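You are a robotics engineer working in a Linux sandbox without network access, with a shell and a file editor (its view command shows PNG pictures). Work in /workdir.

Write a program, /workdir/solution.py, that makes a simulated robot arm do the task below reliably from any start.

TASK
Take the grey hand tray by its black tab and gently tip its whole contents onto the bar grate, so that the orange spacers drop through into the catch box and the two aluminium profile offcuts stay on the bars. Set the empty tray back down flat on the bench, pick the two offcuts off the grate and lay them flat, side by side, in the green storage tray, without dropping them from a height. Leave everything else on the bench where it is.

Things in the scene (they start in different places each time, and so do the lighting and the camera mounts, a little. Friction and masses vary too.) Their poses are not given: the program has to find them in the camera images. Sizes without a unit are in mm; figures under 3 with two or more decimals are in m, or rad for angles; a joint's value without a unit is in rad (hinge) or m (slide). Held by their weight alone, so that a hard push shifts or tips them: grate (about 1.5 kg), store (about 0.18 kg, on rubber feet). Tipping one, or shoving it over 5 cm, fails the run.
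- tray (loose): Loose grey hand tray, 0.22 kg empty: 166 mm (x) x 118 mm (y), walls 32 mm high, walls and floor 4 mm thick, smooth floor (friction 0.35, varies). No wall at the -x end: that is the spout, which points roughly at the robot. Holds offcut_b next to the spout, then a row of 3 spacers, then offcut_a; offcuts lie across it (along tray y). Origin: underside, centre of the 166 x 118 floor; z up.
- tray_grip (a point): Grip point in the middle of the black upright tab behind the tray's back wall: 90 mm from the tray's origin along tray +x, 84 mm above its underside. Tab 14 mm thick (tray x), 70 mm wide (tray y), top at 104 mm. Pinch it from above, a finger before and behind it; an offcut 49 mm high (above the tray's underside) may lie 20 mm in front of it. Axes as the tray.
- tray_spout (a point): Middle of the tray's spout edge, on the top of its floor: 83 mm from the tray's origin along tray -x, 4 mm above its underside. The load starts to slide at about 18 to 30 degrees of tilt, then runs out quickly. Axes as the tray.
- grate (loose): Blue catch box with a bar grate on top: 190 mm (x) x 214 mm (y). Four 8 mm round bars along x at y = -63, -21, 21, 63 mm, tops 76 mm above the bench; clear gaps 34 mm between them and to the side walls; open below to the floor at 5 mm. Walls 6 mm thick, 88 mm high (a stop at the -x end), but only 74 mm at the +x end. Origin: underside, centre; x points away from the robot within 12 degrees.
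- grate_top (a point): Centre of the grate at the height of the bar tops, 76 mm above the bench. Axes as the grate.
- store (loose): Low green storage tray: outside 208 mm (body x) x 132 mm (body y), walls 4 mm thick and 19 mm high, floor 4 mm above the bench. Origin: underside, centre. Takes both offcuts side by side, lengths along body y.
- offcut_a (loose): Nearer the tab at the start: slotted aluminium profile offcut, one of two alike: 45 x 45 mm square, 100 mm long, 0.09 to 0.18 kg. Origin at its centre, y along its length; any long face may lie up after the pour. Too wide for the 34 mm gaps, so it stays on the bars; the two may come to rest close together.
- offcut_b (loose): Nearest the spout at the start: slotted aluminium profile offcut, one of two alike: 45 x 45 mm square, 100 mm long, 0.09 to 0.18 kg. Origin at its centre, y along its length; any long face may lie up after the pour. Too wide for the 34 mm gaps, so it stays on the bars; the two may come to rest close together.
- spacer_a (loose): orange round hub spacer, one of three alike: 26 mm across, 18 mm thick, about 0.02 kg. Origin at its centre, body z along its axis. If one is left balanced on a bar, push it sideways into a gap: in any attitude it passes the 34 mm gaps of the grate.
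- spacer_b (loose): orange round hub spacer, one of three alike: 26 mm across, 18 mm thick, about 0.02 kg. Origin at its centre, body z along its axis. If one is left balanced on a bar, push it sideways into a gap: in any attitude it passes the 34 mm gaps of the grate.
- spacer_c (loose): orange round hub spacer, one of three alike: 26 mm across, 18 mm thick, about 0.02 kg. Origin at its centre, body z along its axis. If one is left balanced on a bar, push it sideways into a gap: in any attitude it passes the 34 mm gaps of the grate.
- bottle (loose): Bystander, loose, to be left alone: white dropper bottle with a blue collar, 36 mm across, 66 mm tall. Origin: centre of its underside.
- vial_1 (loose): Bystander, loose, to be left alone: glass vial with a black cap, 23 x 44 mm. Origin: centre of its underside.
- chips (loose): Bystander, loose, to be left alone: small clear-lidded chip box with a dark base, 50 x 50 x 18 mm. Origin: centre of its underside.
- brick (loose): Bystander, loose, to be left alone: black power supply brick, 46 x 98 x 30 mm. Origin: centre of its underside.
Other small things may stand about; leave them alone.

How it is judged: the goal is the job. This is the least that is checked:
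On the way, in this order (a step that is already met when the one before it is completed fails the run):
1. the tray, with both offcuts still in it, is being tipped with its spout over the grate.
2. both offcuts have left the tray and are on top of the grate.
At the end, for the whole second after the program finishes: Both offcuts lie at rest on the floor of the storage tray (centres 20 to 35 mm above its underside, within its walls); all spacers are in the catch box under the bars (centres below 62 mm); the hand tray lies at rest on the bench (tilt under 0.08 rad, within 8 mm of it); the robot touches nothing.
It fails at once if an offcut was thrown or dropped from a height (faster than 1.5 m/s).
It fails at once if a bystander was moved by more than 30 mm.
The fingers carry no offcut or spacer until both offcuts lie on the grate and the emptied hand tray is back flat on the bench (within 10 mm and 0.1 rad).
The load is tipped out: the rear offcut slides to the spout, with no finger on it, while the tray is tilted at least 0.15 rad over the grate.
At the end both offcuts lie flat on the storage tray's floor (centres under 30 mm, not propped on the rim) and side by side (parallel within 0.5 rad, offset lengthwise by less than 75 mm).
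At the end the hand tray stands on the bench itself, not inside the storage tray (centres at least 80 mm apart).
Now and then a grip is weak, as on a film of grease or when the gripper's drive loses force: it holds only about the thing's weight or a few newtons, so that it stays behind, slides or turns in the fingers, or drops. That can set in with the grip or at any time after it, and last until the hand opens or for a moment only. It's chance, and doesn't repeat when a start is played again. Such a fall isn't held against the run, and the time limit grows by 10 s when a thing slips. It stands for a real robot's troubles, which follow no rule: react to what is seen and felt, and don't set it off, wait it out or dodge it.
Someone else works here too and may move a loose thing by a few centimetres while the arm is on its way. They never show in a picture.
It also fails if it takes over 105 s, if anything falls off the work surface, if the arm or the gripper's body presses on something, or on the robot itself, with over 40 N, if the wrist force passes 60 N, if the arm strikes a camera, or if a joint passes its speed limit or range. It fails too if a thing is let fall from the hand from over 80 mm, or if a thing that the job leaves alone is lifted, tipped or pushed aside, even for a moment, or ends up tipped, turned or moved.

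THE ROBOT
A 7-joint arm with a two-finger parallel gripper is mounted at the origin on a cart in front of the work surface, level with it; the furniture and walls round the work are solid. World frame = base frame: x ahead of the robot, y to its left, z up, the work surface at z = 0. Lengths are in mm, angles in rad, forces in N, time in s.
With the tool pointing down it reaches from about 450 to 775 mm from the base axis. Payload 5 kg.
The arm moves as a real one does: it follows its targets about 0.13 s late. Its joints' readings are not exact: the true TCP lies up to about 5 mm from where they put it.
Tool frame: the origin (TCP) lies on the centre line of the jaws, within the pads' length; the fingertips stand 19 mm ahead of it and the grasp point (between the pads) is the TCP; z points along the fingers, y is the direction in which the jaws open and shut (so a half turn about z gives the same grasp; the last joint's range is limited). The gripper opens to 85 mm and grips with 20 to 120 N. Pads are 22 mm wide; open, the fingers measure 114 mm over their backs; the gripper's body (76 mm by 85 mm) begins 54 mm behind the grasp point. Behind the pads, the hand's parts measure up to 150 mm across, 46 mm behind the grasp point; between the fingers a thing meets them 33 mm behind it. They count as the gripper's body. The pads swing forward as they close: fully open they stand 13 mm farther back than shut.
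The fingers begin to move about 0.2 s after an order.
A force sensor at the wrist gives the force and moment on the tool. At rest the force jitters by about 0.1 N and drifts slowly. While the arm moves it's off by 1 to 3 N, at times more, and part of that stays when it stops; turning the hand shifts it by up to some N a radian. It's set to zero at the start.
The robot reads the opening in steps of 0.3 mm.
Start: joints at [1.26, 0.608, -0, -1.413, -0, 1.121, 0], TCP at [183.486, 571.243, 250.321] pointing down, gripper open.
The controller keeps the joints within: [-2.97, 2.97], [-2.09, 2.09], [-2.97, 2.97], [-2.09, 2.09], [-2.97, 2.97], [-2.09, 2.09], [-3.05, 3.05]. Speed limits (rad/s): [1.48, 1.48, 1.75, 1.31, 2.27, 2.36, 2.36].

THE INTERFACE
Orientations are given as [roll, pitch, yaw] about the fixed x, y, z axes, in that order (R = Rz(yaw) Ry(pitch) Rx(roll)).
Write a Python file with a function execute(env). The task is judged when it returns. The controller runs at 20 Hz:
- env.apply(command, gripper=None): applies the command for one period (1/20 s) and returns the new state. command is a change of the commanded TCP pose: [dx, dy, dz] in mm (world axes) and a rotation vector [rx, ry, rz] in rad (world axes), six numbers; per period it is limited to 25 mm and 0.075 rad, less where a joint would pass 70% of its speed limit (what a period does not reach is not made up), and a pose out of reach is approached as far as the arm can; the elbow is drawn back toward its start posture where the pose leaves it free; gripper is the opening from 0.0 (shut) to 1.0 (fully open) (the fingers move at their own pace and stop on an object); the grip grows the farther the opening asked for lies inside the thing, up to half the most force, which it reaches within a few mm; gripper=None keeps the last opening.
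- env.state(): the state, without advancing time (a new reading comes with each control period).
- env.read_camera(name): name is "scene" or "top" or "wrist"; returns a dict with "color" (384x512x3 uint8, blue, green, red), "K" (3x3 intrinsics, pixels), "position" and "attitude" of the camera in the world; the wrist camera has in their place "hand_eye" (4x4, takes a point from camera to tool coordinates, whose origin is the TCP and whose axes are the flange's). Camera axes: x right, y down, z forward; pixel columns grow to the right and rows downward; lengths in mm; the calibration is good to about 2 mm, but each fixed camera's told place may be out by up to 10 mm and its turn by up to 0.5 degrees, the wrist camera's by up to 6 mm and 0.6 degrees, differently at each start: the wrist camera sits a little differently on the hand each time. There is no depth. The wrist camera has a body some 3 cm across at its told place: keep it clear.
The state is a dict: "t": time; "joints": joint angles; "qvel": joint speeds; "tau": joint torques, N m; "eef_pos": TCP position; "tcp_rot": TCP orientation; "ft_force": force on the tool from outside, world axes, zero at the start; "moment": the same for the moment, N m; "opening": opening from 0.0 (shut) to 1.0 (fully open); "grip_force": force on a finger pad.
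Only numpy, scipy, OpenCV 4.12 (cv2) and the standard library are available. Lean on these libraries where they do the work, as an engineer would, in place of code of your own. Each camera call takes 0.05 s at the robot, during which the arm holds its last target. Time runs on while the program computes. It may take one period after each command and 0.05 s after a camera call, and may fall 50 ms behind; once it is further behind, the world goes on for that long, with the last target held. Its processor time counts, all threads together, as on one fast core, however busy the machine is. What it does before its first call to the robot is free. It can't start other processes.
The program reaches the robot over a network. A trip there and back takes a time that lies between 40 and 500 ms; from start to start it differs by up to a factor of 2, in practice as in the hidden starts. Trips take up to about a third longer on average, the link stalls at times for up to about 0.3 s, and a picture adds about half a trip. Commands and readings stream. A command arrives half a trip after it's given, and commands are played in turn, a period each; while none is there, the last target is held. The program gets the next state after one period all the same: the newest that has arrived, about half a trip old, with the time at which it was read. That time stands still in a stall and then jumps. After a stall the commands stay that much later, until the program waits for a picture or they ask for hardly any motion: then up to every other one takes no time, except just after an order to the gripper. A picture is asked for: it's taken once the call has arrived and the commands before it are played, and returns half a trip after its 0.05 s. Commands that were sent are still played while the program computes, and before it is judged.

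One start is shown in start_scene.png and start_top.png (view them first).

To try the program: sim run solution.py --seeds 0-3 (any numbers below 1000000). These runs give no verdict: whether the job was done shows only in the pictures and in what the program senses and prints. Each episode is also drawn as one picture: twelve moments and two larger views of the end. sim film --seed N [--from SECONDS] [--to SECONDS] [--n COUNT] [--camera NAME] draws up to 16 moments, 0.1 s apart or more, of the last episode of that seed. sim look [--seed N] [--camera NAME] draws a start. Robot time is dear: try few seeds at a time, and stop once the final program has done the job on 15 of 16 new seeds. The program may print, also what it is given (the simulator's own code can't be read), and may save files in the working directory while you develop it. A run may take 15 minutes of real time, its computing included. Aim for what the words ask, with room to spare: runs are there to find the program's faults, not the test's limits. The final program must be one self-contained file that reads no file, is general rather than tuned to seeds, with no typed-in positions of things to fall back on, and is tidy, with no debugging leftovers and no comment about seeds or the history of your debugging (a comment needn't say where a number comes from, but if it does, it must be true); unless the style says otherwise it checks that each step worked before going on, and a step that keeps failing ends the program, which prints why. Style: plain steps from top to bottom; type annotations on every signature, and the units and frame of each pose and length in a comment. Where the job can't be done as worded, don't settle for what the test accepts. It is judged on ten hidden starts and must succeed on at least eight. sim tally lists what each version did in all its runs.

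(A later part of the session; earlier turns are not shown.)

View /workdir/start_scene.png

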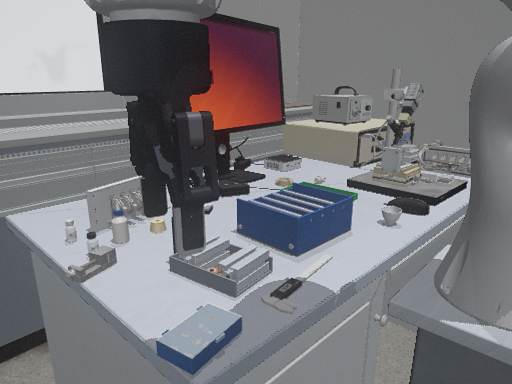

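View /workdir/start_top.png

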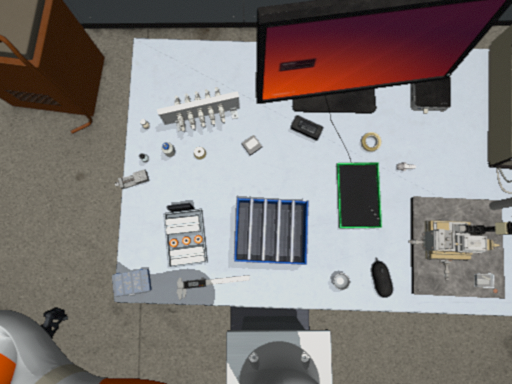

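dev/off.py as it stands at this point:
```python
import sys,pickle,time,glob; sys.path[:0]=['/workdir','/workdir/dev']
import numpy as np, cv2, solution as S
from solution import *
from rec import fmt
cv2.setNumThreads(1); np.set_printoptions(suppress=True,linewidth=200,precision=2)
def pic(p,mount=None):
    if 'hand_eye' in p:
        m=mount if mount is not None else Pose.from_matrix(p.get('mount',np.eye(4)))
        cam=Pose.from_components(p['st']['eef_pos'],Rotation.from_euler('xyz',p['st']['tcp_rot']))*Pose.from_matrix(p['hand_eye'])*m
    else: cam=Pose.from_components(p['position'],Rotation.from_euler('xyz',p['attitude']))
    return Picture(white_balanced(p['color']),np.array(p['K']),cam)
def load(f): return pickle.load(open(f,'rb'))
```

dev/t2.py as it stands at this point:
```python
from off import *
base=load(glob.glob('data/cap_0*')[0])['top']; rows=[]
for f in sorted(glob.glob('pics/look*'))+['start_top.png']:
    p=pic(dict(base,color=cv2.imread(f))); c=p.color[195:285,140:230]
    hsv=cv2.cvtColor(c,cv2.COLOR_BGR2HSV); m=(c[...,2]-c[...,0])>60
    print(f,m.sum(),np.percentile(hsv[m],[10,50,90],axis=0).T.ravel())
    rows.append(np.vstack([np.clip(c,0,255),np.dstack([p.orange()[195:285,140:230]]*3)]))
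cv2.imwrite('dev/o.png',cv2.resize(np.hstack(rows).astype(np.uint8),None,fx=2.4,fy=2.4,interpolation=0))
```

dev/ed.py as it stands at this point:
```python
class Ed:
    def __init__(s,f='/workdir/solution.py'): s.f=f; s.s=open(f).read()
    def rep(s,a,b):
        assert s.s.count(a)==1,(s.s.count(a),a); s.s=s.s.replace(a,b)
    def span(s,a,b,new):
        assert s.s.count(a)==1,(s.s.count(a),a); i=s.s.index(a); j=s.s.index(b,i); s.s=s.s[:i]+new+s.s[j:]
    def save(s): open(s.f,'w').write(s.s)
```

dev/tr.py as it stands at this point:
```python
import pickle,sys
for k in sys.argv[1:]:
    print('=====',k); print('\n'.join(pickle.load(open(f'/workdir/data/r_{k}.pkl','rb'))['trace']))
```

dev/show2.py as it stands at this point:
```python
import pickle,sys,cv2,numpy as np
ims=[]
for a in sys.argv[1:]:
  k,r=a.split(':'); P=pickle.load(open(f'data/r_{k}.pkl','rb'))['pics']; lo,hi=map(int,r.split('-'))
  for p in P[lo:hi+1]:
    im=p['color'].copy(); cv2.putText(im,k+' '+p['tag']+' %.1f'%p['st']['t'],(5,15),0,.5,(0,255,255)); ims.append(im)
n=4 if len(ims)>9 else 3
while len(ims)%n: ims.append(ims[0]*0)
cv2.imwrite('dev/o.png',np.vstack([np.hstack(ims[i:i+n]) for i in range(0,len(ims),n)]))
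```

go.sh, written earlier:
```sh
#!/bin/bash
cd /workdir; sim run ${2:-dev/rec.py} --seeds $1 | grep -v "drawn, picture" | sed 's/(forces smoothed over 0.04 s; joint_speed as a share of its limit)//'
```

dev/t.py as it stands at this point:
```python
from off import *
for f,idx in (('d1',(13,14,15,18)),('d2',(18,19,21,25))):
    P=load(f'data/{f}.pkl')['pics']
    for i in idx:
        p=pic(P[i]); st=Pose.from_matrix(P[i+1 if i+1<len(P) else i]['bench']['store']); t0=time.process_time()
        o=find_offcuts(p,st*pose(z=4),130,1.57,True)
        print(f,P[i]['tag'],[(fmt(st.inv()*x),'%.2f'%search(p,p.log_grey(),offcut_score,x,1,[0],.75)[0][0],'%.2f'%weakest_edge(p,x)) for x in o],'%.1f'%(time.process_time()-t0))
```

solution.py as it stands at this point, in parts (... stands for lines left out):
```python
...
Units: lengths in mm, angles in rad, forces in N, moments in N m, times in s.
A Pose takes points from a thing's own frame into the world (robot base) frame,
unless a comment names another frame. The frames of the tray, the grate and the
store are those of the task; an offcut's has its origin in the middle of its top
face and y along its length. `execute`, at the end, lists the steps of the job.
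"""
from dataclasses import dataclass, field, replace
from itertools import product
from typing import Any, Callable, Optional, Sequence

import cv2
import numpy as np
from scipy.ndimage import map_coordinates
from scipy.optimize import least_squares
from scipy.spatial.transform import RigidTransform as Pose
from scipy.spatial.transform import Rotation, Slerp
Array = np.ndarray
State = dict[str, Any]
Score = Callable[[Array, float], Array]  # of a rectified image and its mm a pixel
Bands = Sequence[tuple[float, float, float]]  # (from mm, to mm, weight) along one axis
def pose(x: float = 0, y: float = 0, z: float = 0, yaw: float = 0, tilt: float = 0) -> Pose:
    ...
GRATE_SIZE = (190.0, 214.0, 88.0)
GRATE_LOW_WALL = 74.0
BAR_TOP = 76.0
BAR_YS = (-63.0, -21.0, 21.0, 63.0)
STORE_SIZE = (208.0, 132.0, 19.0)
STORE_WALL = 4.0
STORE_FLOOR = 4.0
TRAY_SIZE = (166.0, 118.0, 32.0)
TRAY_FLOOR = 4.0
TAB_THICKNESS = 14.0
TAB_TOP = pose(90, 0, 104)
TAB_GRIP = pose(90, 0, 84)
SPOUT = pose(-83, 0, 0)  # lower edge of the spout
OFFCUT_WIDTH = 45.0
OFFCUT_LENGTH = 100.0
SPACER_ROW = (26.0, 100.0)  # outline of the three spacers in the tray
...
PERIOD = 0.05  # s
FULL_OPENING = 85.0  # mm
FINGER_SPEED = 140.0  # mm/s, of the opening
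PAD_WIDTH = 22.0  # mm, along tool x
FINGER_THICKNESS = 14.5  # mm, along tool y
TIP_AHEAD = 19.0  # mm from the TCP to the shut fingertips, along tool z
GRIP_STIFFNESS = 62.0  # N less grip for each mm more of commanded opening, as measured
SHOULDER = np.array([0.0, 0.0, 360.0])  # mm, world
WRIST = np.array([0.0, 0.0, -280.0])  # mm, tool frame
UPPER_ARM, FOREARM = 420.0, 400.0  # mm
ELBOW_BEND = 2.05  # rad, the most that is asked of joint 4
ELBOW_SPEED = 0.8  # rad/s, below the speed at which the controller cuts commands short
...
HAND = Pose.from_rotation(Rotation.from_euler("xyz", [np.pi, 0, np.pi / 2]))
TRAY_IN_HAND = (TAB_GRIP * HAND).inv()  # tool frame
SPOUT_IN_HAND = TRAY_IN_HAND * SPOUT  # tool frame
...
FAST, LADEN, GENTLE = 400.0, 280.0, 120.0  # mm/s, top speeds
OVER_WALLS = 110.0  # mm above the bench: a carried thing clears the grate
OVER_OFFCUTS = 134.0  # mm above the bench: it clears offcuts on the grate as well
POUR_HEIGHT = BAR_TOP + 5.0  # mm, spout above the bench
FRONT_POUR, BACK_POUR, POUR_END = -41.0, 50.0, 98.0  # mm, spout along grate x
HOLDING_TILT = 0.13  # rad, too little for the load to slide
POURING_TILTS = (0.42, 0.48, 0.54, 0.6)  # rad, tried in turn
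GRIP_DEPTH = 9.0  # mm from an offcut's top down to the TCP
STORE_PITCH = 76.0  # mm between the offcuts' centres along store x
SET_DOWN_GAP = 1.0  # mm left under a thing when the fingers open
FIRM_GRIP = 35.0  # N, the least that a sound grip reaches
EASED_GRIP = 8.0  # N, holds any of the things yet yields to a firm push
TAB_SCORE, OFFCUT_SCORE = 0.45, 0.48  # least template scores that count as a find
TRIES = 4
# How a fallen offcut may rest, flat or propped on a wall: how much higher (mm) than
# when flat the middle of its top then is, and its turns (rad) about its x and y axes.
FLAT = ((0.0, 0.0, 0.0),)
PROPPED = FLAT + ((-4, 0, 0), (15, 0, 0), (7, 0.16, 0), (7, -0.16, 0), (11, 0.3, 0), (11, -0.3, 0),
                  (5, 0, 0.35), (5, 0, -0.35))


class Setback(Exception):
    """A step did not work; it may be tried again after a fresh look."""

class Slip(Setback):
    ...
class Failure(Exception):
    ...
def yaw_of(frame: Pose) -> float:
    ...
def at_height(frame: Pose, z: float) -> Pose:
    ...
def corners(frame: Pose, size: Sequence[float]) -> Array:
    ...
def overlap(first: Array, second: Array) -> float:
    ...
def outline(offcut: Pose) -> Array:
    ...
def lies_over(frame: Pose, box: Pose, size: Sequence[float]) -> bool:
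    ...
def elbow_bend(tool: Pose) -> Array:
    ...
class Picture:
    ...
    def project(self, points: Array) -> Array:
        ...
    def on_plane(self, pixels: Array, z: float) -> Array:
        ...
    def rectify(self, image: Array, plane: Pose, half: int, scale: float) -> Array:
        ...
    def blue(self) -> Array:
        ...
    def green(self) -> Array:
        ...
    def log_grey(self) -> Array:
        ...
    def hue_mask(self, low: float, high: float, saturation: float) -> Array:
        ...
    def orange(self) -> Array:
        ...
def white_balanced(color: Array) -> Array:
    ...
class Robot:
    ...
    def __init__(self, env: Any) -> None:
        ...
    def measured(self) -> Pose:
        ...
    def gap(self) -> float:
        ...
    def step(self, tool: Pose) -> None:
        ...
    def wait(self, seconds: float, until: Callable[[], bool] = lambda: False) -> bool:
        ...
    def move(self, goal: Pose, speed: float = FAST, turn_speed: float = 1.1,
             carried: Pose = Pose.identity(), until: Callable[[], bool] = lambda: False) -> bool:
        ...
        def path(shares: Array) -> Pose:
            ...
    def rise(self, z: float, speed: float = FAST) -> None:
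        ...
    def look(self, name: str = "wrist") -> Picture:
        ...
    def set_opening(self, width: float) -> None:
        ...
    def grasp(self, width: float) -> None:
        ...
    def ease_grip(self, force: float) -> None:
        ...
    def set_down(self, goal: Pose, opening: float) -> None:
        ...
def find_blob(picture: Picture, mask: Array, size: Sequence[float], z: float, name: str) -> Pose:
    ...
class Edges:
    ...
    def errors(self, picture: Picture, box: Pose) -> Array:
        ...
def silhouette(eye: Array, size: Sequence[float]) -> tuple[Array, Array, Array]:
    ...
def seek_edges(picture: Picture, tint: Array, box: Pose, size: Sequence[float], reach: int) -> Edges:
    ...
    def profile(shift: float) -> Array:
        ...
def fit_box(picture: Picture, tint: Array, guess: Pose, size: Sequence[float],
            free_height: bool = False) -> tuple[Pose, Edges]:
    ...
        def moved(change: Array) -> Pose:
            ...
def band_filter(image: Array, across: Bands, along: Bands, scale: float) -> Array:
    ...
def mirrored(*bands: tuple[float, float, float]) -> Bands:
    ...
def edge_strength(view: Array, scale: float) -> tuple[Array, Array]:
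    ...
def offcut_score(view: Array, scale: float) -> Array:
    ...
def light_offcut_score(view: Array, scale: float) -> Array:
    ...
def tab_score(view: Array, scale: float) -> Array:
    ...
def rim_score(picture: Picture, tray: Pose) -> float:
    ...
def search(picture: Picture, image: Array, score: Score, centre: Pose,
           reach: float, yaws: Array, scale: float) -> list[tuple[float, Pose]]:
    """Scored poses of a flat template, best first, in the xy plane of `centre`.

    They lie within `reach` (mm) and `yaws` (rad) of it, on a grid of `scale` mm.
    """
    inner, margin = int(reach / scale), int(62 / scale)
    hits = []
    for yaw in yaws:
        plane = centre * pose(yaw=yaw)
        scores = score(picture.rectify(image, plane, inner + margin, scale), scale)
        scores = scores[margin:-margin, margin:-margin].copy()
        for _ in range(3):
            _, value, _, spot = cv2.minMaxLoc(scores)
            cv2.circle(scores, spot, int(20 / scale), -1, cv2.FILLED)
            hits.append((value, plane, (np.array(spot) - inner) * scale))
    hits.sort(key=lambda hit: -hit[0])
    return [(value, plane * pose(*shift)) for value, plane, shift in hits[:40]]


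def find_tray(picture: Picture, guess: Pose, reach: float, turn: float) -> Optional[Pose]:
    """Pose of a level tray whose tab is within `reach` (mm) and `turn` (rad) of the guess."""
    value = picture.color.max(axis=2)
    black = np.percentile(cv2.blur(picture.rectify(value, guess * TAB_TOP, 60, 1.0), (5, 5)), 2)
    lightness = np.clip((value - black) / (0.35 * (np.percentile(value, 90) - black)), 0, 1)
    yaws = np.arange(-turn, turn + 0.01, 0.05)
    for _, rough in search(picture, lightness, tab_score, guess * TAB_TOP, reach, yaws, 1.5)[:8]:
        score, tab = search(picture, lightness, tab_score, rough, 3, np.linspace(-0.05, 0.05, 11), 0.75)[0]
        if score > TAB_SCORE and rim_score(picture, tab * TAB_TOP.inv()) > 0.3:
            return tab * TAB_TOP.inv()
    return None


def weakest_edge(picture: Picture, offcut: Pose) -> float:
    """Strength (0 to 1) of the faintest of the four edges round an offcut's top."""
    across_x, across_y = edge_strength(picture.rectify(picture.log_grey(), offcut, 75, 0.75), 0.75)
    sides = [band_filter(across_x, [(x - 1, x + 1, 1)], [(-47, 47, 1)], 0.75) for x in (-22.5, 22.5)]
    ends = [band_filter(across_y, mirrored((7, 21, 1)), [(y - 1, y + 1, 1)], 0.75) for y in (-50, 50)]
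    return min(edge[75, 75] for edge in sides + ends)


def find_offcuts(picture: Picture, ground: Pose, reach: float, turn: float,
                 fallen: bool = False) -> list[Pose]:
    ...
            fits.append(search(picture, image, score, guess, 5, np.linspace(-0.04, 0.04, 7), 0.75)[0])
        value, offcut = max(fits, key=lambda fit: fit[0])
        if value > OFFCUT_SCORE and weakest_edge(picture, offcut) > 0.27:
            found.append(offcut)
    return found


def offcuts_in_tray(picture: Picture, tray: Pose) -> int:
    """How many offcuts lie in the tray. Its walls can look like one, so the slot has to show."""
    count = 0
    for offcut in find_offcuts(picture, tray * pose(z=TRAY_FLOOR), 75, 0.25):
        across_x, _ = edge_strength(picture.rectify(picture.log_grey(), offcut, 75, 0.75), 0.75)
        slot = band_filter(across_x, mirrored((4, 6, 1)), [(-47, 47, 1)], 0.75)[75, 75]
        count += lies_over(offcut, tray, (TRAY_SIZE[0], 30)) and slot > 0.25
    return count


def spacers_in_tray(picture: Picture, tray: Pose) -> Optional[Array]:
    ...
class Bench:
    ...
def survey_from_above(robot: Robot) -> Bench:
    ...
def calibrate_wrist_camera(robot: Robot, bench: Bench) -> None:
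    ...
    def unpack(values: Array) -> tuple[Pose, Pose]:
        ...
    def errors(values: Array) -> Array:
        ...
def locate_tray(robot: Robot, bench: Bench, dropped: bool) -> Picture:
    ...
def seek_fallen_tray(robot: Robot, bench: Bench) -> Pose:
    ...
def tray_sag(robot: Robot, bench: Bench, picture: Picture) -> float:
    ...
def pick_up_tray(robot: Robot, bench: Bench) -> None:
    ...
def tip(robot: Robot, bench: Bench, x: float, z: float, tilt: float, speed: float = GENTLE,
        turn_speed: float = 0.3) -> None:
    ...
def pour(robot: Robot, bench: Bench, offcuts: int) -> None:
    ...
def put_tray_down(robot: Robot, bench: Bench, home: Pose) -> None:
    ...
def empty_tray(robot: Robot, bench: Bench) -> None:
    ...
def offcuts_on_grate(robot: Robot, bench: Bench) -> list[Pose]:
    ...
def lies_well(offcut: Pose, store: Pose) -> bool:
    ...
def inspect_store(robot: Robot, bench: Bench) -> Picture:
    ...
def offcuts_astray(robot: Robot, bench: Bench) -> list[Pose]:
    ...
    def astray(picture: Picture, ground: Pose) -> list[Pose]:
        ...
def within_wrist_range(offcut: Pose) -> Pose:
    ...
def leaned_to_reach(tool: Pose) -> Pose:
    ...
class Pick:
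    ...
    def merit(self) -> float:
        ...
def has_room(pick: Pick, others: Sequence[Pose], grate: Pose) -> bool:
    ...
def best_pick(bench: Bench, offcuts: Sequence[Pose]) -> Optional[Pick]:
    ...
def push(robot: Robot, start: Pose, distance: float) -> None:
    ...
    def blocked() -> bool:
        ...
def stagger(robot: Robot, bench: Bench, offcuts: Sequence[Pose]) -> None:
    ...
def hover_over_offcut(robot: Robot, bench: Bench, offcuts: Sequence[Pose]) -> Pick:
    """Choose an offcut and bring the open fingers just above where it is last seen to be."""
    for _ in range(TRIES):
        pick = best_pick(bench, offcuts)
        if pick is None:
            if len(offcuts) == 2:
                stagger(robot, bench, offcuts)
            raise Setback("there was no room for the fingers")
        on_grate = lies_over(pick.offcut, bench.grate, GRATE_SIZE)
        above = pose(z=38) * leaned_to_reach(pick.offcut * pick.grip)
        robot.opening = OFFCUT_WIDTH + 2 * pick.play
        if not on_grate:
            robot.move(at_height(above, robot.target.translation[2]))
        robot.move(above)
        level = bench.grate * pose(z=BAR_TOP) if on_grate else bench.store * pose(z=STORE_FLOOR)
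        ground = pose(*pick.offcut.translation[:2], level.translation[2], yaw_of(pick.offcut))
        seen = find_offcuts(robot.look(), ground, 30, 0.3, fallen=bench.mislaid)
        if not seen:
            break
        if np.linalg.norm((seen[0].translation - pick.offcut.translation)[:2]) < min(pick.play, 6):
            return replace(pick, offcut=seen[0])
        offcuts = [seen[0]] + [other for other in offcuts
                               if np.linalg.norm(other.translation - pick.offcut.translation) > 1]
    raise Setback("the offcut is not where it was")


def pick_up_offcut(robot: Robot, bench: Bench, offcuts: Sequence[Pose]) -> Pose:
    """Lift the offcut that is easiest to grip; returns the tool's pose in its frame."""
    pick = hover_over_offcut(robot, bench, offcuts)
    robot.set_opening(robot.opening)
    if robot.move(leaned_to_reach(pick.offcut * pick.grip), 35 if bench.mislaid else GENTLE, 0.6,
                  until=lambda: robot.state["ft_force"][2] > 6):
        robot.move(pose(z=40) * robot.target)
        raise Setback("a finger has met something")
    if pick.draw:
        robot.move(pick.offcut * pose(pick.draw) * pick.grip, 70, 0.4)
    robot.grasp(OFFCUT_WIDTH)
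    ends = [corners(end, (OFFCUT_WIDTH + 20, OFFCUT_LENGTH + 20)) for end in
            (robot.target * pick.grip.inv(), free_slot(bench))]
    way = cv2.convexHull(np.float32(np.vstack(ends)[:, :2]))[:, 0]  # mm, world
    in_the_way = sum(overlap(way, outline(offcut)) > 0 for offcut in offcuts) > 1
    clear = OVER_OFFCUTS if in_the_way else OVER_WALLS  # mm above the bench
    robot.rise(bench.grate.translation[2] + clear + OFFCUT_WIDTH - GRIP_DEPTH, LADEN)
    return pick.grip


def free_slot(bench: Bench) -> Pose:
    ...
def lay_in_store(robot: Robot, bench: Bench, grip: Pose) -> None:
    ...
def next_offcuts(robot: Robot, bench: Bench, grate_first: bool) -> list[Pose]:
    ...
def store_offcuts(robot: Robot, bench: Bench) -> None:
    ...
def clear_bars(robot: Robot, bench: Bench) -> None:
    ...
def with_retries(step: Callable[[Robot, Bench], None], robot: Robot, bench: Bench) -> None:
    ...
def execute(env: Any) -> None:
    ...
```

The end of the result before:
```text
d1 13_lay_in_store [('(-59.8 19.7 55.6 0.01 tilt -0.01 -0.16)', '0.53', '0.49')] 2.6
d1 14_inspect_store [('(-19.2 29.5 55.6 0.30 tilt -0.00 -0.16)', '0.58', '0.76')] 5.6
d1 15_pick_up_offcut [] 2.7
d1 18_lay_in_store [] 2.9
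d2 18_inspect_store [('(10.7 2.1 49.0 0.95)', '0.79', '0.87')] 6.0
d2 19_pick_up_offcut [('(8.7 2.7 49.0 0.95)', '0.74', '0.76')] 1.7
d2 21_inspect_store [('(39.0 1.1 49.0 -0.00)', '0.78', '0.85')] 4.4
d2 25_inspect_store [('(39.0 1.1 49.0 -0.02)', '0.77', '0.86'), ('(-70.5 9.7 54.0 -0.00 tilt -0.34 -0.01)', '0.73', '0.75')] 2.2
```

```bash
cd /workdir; cat > dev/t2.py <<'E'
from off import *
import cProfile,pstats
P=load('data/d1.pkl')['pics']; p=pic(P[14]); st=Pose.from_matrix(P[15]['bench']['store'])
cProfile.run('find_offcuts(p,st*pose(z=4),130,1.57,True)','/tmp/prof'); pstats.Stats('/tmp/prof').sort_stats('tottime').print_stats(9)
p=pic(P[15]); g=st*pose(-19.2,29.5,55.6,.3)
for r in (0,.16,-.16):
  for dz in (-4,0,4):
    s,o=search(p,p.log_grey(),offcut_score,g*pose(z=dz)*Pose.from_rotation(Rotation.from_euler('x',r)),10,np.linspace(-.04,.04,5),.75)[0]; print(r,dz,round(s,2),weakest_edge(p,o),fmt(st.inv()*o))
E
python3 dev/t2.py | grep -v "^$"
```

```text
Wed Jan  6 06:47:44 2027    /tmp/prof
         751753 function calls in 7.380 seconds
   Ordered by: internal time
   List reduced from 122 to 9 due to restriction <9>
   ncalls  tottime  percall  cumtime  percall filename:lineno(function)
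     2046    2.275    0.001    2.275    0.001 {sepFilter2D}
     2314    0.701    0.000    1.443    0.001 /workdir/solution.py:26(pose)
      681    0.661    0.001    0.661    0.001 {warpPerspective}
       75    0.376    0.005    7.234    0.096 /workdir/solution.py:488(search)
    59806    0.326    0.000    0.326    0.000 {method 'reduce' of 'numpy.ufunc' objects}
     2046    0.309    0.000    3.049    0.001 /workdir/solution.py:431(band_filter)
      681    0.209    0.000    0.533    0.001 /workdir/solution.py:449(edge_strength)
     1362    0.207    0.000    0.207    0.000 {blur}
0 -4 0.43 0.21902843 (-19.0 26.4 51.6 0.32)
0 0 0.49 0.23973356 (-19.2 29.5 55.6 0.30)
0 4 0.54 0.25681862 (-19.5 33.3 59.6 0.28)
0.16 -4 0.33 0.036847368 (-17.1 20.1 50.0 0.30 tilt -0.00 0.16)
0.16 0 0.45 0.04541432 (-16.1 21.9 54.3 0.30 tilt -0.00 0.16)
0.16 4 0.59 0.39839754 (-17.7 26.9 59.1 0.28 tilt -0.00 0.16)
-0.16 -4 0.45 0.3516175 (-20.8 32.1 51.1 0.32 tilt -0.00 -0.16)
-0.16 0 0.43 0.14483427 (-20.7 34.5 54.8 0.30 tilt 0.00 -0.16)
-0.16 4 0.45 0.16047373 (-21.7 38.0 58.2 0.28 tilt 0.00 -0.16)
```

```bash
cd /workdir/dev; python3 - <<'E'
from ed import Ed
e=Ed()
e.rep("(7, 0.16, 0), (7, -0.16, 0), (11, 0.3, 0), (11, -0.3, 0)","(9, 0.17, 0), (9, -0.17, 0), (13, 0.3, 0), (13, -0.3, 0)")
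e.rep("-> list[tuple[float, Pose]]:\n    \"\"\"Scored poses","-> Iterator[tuple[float, Pose]]:\n    \"\"\"Scored poses")
e.rep('''    hits.sort(key=lambda hit: -hit[0])
    return [(value, plane * pose(*shift)) for value, plane, shift in hits[:40]]
''','''    for value, plane, shift in sorted(hits, key=lambda hit: -hit[0]):
        yield value, plane * pose(*shift)
''')
e.rep("from itertools import product\nfrom typing import Any, Callable, Optional","from heapq import merge\nfrom itertools import islice, product\nfrom typing import Any, Callable, Iterator, Optional")
e.rep('''    for _, rough in search(picture, lightness, tab_score, guess * TAB_TOP, reach, yaws, 1.5)[:8]:
        score, tab = search(picture, lightness, tab_score, rough, 3, np.linspace(-0.05, 0.05, 11), 0.75)[0]
''','''    for _, rough in islice(search(picture, lightness, tab_score, guess * TAB_TOP, reach, yaws, 1.5), 8):
        score, tab = next(search(picture, lightness, tab_score, rough, 3, np.linspace(-0.05, 0.05, 11), 0.75))
''')
e.span('def weakest_edge','def offcuts_in_tray','''def weakest_edge(view: Array) -> float:
    """Strength (0 to 1) of the faintest edge round an offcut's top, given its `close_up`."""
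    across_x, across_y = edge_strength(view, 0.75)
    sides = [band_filter(across_x, [(x - 1, x + 1, 1)], [(-47, 47, 1)], 0.75) for x in (-22.5, 22.5)]
    ends = [band_filter(across_y, mirrored((7, 21, 1)), [(y - 1, y + 1, 1)], 0.75) for y in (-50, 50)]
    return min(edge[75, 75] for edge in sides + ends)


def close_up(picture: Picture, offcut: Pose) -> Array:
    """Log brightness of an offcut's top against that of the lit bench, 0.75 mm a pixel."""
    image = picture.log_grey()
    return picture.rectify(image, offcut, 75, 0.75) - np.float32(np.percentile(image[::4, ::4], 90))


def find_offcuts(picture: Picture, ground: Pose, reach: float, turn: float,
                 fallen: bool = False) -> list[Pose]:
    """Offcuts that rest on the level plane `ground`, within `reach` (mm) and `turn` (rad) of it.

    Those that have `fallen` may be propped up, and may lie on the light bench.
    """
    image, eye = picture.log_grey(), picture.camera.translation
    score, rises, postures = (offcut_score, (-2, 9), PROPPED) if fallen else (light_offcut_score, (0,), FLAT)
    searches = [search(picture, image, score, ground * pose(z=OFFCUT_WIDTH + rise), reach,
                       np.arange(-turn, turn, 0.055), 1.5) for rise in rises]
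    found: list[Pose] = []
    tried: list[Pose] = []
    for value, rough in islice(merge(*searches, key=lambda hit: -hit[0]), 60):
        if value < OFFCUT_SCORE - 0.1 or len(found) == 2 or len(tried) == 5:
            break
        if (any(overlap(outline(rough), outline(other)) > 500 for other in found)
                or any(overlap(outline(rough), outline(other)) > 3600 for other in tried)):
            continue
        view = close_up(picture, rough)
        if view[15:135, 50:100].mean() < -1.2 or weakest_edge(view) < 0.12:
            continue  # too dark for aluminium, or open on one side
        tried.append(rough)
        sight = rough.translation - eye  # mm, world
        fits = []
        for rise, pitch, roll in postures:
            middle = eye + sight * (ground.translation[2] + OFFCUT_WIDTH + rise - eye[2]) / sight[2]
            guess = Pose.from_components(middle, rough.rotation * Rotation.from_euler("xy", [pitch, roll]))
            fits.append(next(search(picture, image, score, guess, 6, np.linspace(-0.04, 0.04, 5), 0.75)))
        value, offcut = max(fits, key=lambda fit: fit[0])
        if value > OFFCUT_SCORE and weakest_edge(close_up(picture, offcut)) > 0.27:
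            found.append(offcut)
    return found


''')
e.rep("edge_strength(picture.rectify(picture.log_grey(), offcut, 75, 0.75), 0.75)\n        slot","edge_strength(close_up(picture, offcut), 0.75)\n        slot")
e.rep('''        above = pose(z=38) * leaned_to_reach(pick.offcut * pick.grip)
''','''        # From here the camera looks down past both ends of the offcut.
        above = leaned_to_reach(pose(z=40) * pick.offcut * pose(0, -28, -GRIP_DEPTH) * HAND)
''')
e.rep('''    robot.set_opening(robot.opening)
    if robot.move(leaned_to_reach(pick.offcut * pick.grip), 35''','''    robot.set_opening(robot.opening)
    astride = leaned_to_reach(pick.offcut * pick.grip)
    robot.move(pose(z=34) * astride)
    if robot.move(astride, 35''')
e.rep("astride, 35 if bench.mislaid else GENTLE, 0.6,\n                  until","astride, 35 if bench.mislaid else GENTLE,\n                  until")
e.save()
r=Ed('rec.py'); r.rep(" weakest_edge",""); r.save()
E
cd ..; python3 - <<'E'
s=open('dev/t.py').read().replace(",'%.2f'%search(p,p.log_grey(),offcut_score,x,1,[0],.75)[0][0],'%.2f'%weakest_edge(p,x))",",'%.2f'%next(search(p,p.log_grey(),offcut_score,x,1,[0],.75))[0],'%.2f'%weakest_edge(close_up(p,x)))")
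open('dev/t.py','w').write(s)
E
python3 dev/t.py; dev/go.sh 3 dev/sc1.py; dev/go.sh 5 dev/sc2.py
```

```text
d1 13_lay_in_store [] 1.5
d1 14_inspect_store [('(-18.4 26.5 57.6 0.30 tilt 0.00 0.17)', '0.59', '0.69')] 3.0
d1 15_pick_up_offcut [] 1.6
d1 18_lay_in_store [] 1.6
d2 18_inspect_store [('(11.0 2.2 49.0 0.94)', '0.78', '0.83')] 2.0
d2 19_pick_up_offcut [('(8.8 3.1 49.0 0.94)', '0.72', '0.76')] 1.5
d2 21_inspect_store [('(38.7 1.5 49.0 -0.01)', '0.78', '0.85')] 3.2
d2 25_inspect_store [('(39.4 1.3 49.0 -0.02)', '0.77', '0.86'), ('(-70.2 9.6 54.0 0.00 tilt -0.34 -0.01)', '0.72', '0.68')] 1.9
seed 3: ran (109.1 s, 9.72 s of it while the program computed)
  peaks : {'wrist_N': 12.82, 'joint_speed': 0.47}; upsets: ['grate was moved 25 mm at 2.3 s']
  printed:
    Emptying the tray: the tray did not come up firmly.
    Storing the offcuts: drill.
    Storing the offcuts: the offcut is not where it was.
    Storing the offcuts: drill.
    Storing the offcuts: an offcut is nowhere to be seen.
    Storing the offcuts: an offcut is nowhere to be seen.
    Storing the offcuts: an offcut is nowhere to be seen.
    Storing the offcuts: an offcut is nowhere to be seen.
    Stopped: the offcuts could not both be laid in the store.
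    saved 404712 pictures 42 mount [ 1.3 -1.6 -0.5]
1 run
seed 5: ran (97.66 s, 2.65 s of it while the program computed)
  peaks : {'wrist_N': 10.29, 'joint_speed': 0.54}
  printed:
    Storing the offcuts: drill.
    Storing the offcuts: drill.
    Done: both offcuts lie in the store and the bars are clear.
    saved 378835 pictures 26 mount [-0.2  2.   0.6]
1 run
```

```bash
cd /workdir; cp data/r_404712.pkl data/d3.pkl; python3 dev/tr.py 404712 378835 | grep -v "weakest\|rim_sc\|spacers_in\|fit_box" | awk '$1>40 || /==/' | cut -c1-150; python3 dev/show2.py 404712:18-29 378835:21-24
```

View /workdir/dev/o.png

```text
===== 404712
  41.5 find_offcuts -> [(456.4 41.6 122.0 0.04) (377.6 38.8 122.0 0.04)]
  41.5 offcuts_on_grate -> [(456.4 41.6 122.0 0.04) (377.6 38.8 122.0 0.04)]
  41.5 best_pick -> pick (456.4 41.6 122.0 0.04) along 0 play 12 draw 0
  42.6 find_offcuts -> [(456.3 42.3 122.0 0.05)]
  45.1 pick_up_offcut -> (0.0 0.0 -9.0 1.57)
  50.6 lay_in_store !! Slip('drill')
  52.0 find_offcuts -> [(486.2 -208.2 50.0 0.20)]
  52.0 inspect_store -> picture
  52.5 find_offcuts -> [(485.6 -206.6 58.6 0.22 tilt 0.00 -0.17)]
  52.5 offcuts_astray -> [(485.6 -206.6 58.6 0.22 tilt 0.00 -0.17)]
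  52.5 best_pick -> pick (485.6 -206.6 58.6 0.22 tilt 0.00 -0.17) along 0 play 18 draw 0
  54.2 find_offcuts -> []
  54.2 pick_up_offcut !! Setback('the offcut is not where it was')
  55.8 find_offcuts -> [(486.2 -208.8 50.0 0.20)]
  55.8 inspect_store -> picture
  56.2 find_offcuts -> [(486.1 -209.4 58.6 0.22 tilt -0.00 0.17)]
  56.2 offcuts_astray -> [(486.1 -209.4 58.6 0.22 tilt -0.00 0.17)]
  56.2 best_pick -> pick (486.1 -209.4 58.6 0.22 tilt -0.00 0.17) along 0 play 18 draw 0
  58.0 find_offcuts -> [(487.1 -209.9 58.4 0.21 tilt 0.00 0.17)]
  61.8 pick_up_offcut -> (0.0 0.0 -9.0 1.57)
  67.0 lay_in_store -> None
  68.8 find_offcuts -> [(541.3 -239.6 52.6 -0.10)]
  68.8 inspect_store -> picture
  70.5 find_offcuts -> [(377.8 39.1 122.0 0.04)]
  70.5 offcuts_on_grate -> [(377.8 39.1 122.0 0.04)]
  70.5 best_pick -> pick (377.8 39.1 122.0 0.04) along 0 play 12 draw 45
  71.7 find_offcuts -> [(379.3 39.1 122.0 0.04)]
  75.4 pick_up_offcut -> (0.0 0.0 -9.0 1.57)
  81.7 lay_in_store !! Slip('drill')
  83.4 find_offcuts -> [(541.8 -239.4 52.6 -0.09)]
  83.4 inspect_store -> picture
  83.9 find_offcuts -> [(541.3 -239.7 52.6 -0.09)]
  85.7 find_offcuts -> [(538.0 -225.7 67.6 -0.08)]
  85.7 offcuts_astray -> []
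  87.2 find_offcuts -> []
  87.4 find_offcuts -> []
  87.4 offcuts_on_grate -> []
  88.0 find_offcuts -> []
  88.1 find_offcuts -> []
  88.1 offcuts_on_grate -> []
  89.9 find_offcuts -> [(541.9 -239.5 52.6 -0.10)]
  89.9 inspect_store -> picture
  90.5 find_offcuts -> [(541.5 -239.7 52.6 -0.09)]
  92.5 find_offcuts -> [(538.2 -225.7 67.6 -0.08)]
  92.5 offcuts_astray -> []
  94.3 find_offcuts -> []
  94.5 find_offcuts -> []
  94.5 offcuts_on_grate -> []
  95.1 find_offcuts -> []
  95.3 find_offcuts -> []
  95.3 offcuts_on_grate -> []
  96.9 find_offcuts -> [(541.9 -239.6 52.6 -0.10)]
  96.9 inspect_store -> picture
  97.4 find_offcuts -> [(542.0 -239.3 52.6 -0.08)]
  99.0 find_offcuts -> [(538.2 -225.8 67.6 -0.08)]
  99.0 offcuts_astray -> []
 100.6 find_offcuts -> []
 100.8 find_offcuts -> []
 100.8 offcuts_on_grate -> []
 101.5 find_offcuts -> []
 102.0 find_offcuts -> []
 102.0 offcuts_on_grate -> []
 103.7 find_offcuts -> [(542.0 -239.4 52.6 -0.09)]
 103.7 inspect_store -> picture
 104.2 find_offcuts -> [(541.6 -239.7 52.6 -0.09)]
 105.9 find_offcuts -> [(538.3 -225.7 67.6 -0.08)]
 105.9 offcuts_astray -> []
 107.6 find_offcuts -> []
 107.8 find_offcuts -> []
 107.8 offcuts_on_grate -> []
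===== 378835
  45.8 lay_in_store !! Slip('drill')
  48.0 find_offcuts -> []
  48.0 inspect_store -> picture
  48.5 find_offcuts -> [(508.8 -242.2 45.3 0.88)]
  48.5 offcuts_astray -> [(508.8 -242.2 45.3 0.88)]
  48.5 best_pick -> pick (508.8 -242.2 45.3 -2.26) along 0 play 18 draw 0
  53.0 find_offcuts -> [(507.1 -241.7 45.3 -2.25)]
  57.0 pick_up_offcut -> (0.0 0.0 -9.0 1.57)
  65.0 lay_in_store -> None
  66.8 find_offcuts -> [(537.1 -244.3 47.7 -0.12)]
  66.8 inspect_store -> picture
  68.8 find_offcuts -> [(432.7 52.8 117.3 -0.09)]
  68.8 offcuts_on_grate -> [(432.7 52.8 117.3 -0.09)]
  68.8 best_pick -> pick (432.7 52.8 117.3 -0.09) along 0 play 12 draw 0
  70.2 find_offcuts -> [(433.5 52.7 117.3 -0.08)]
  72.8 pick_up_offcut -> (0.0 0.0 -9.0 1.57)
  78.9 lay_in_store !! Slip('drill')
  80.6 find_offcuts -> [(537.2 -244.1 47.7 -0.12) (427.5 -223.0 47.7 -0.10)]
  80.6 inspect_store -> picture
  81.0 find_offcuts -> [(536.9 -243.7 47.7 -0.12) (428.7 -223.8 52.5 -0.10 tilt -0.34 -0.01)]
  81.0 offcuts_astray -> [(428.7 -223.8 52.5 -0.10 tilt -0.34 -0.01)]
  81.0 best_pick -> pick (428.7 -223.8 52.5 -0.10 tilt -0.34 -0.01) along 0 play 18 draw 0
  82.9 find_offcuts -> [(427.9 -223.9 52.5 -0.11 tilt -0.34 0.01)]
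  86.8 pick_up_offcut -> (0.0 0.0 -9.0 1.57)
  88.0 find_offcuts -> [(538.0 -244.7 47.8 -0.12)]
  92.6 lay_in_store -> None
  94.4 find_offcuts -> [(461.2 -236.8 47.8 -0.12) (537.3 -244.4 47.8 -0.12)]
  94.4 inspect_store -> picture
  96.3 clear_bars -> None
```

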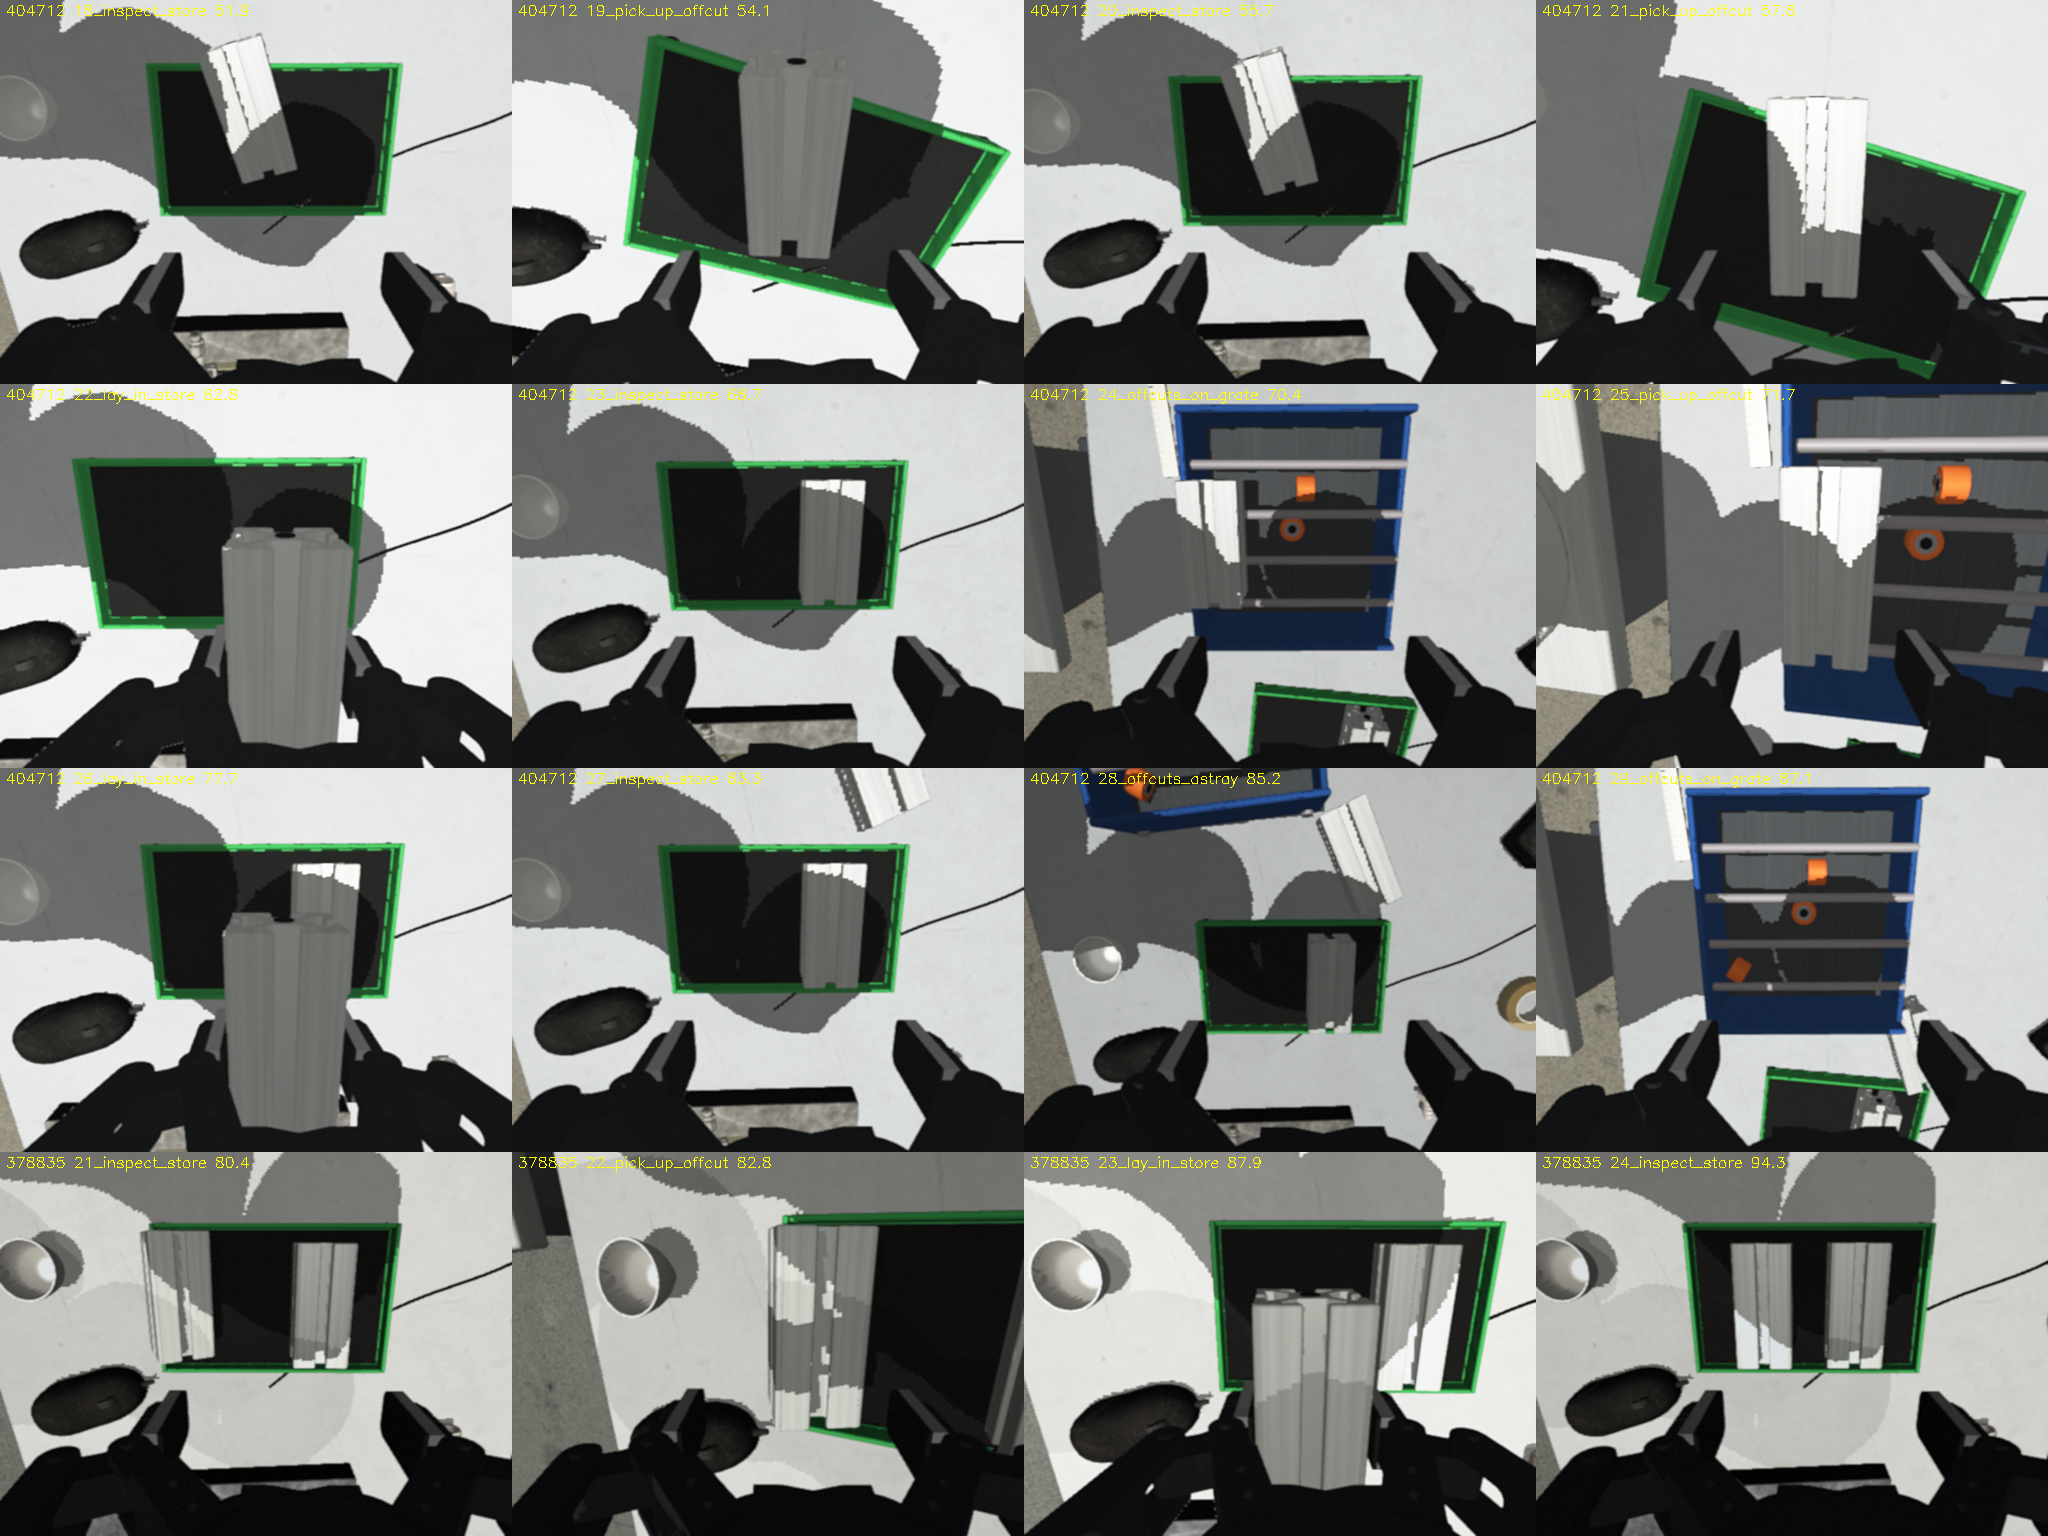

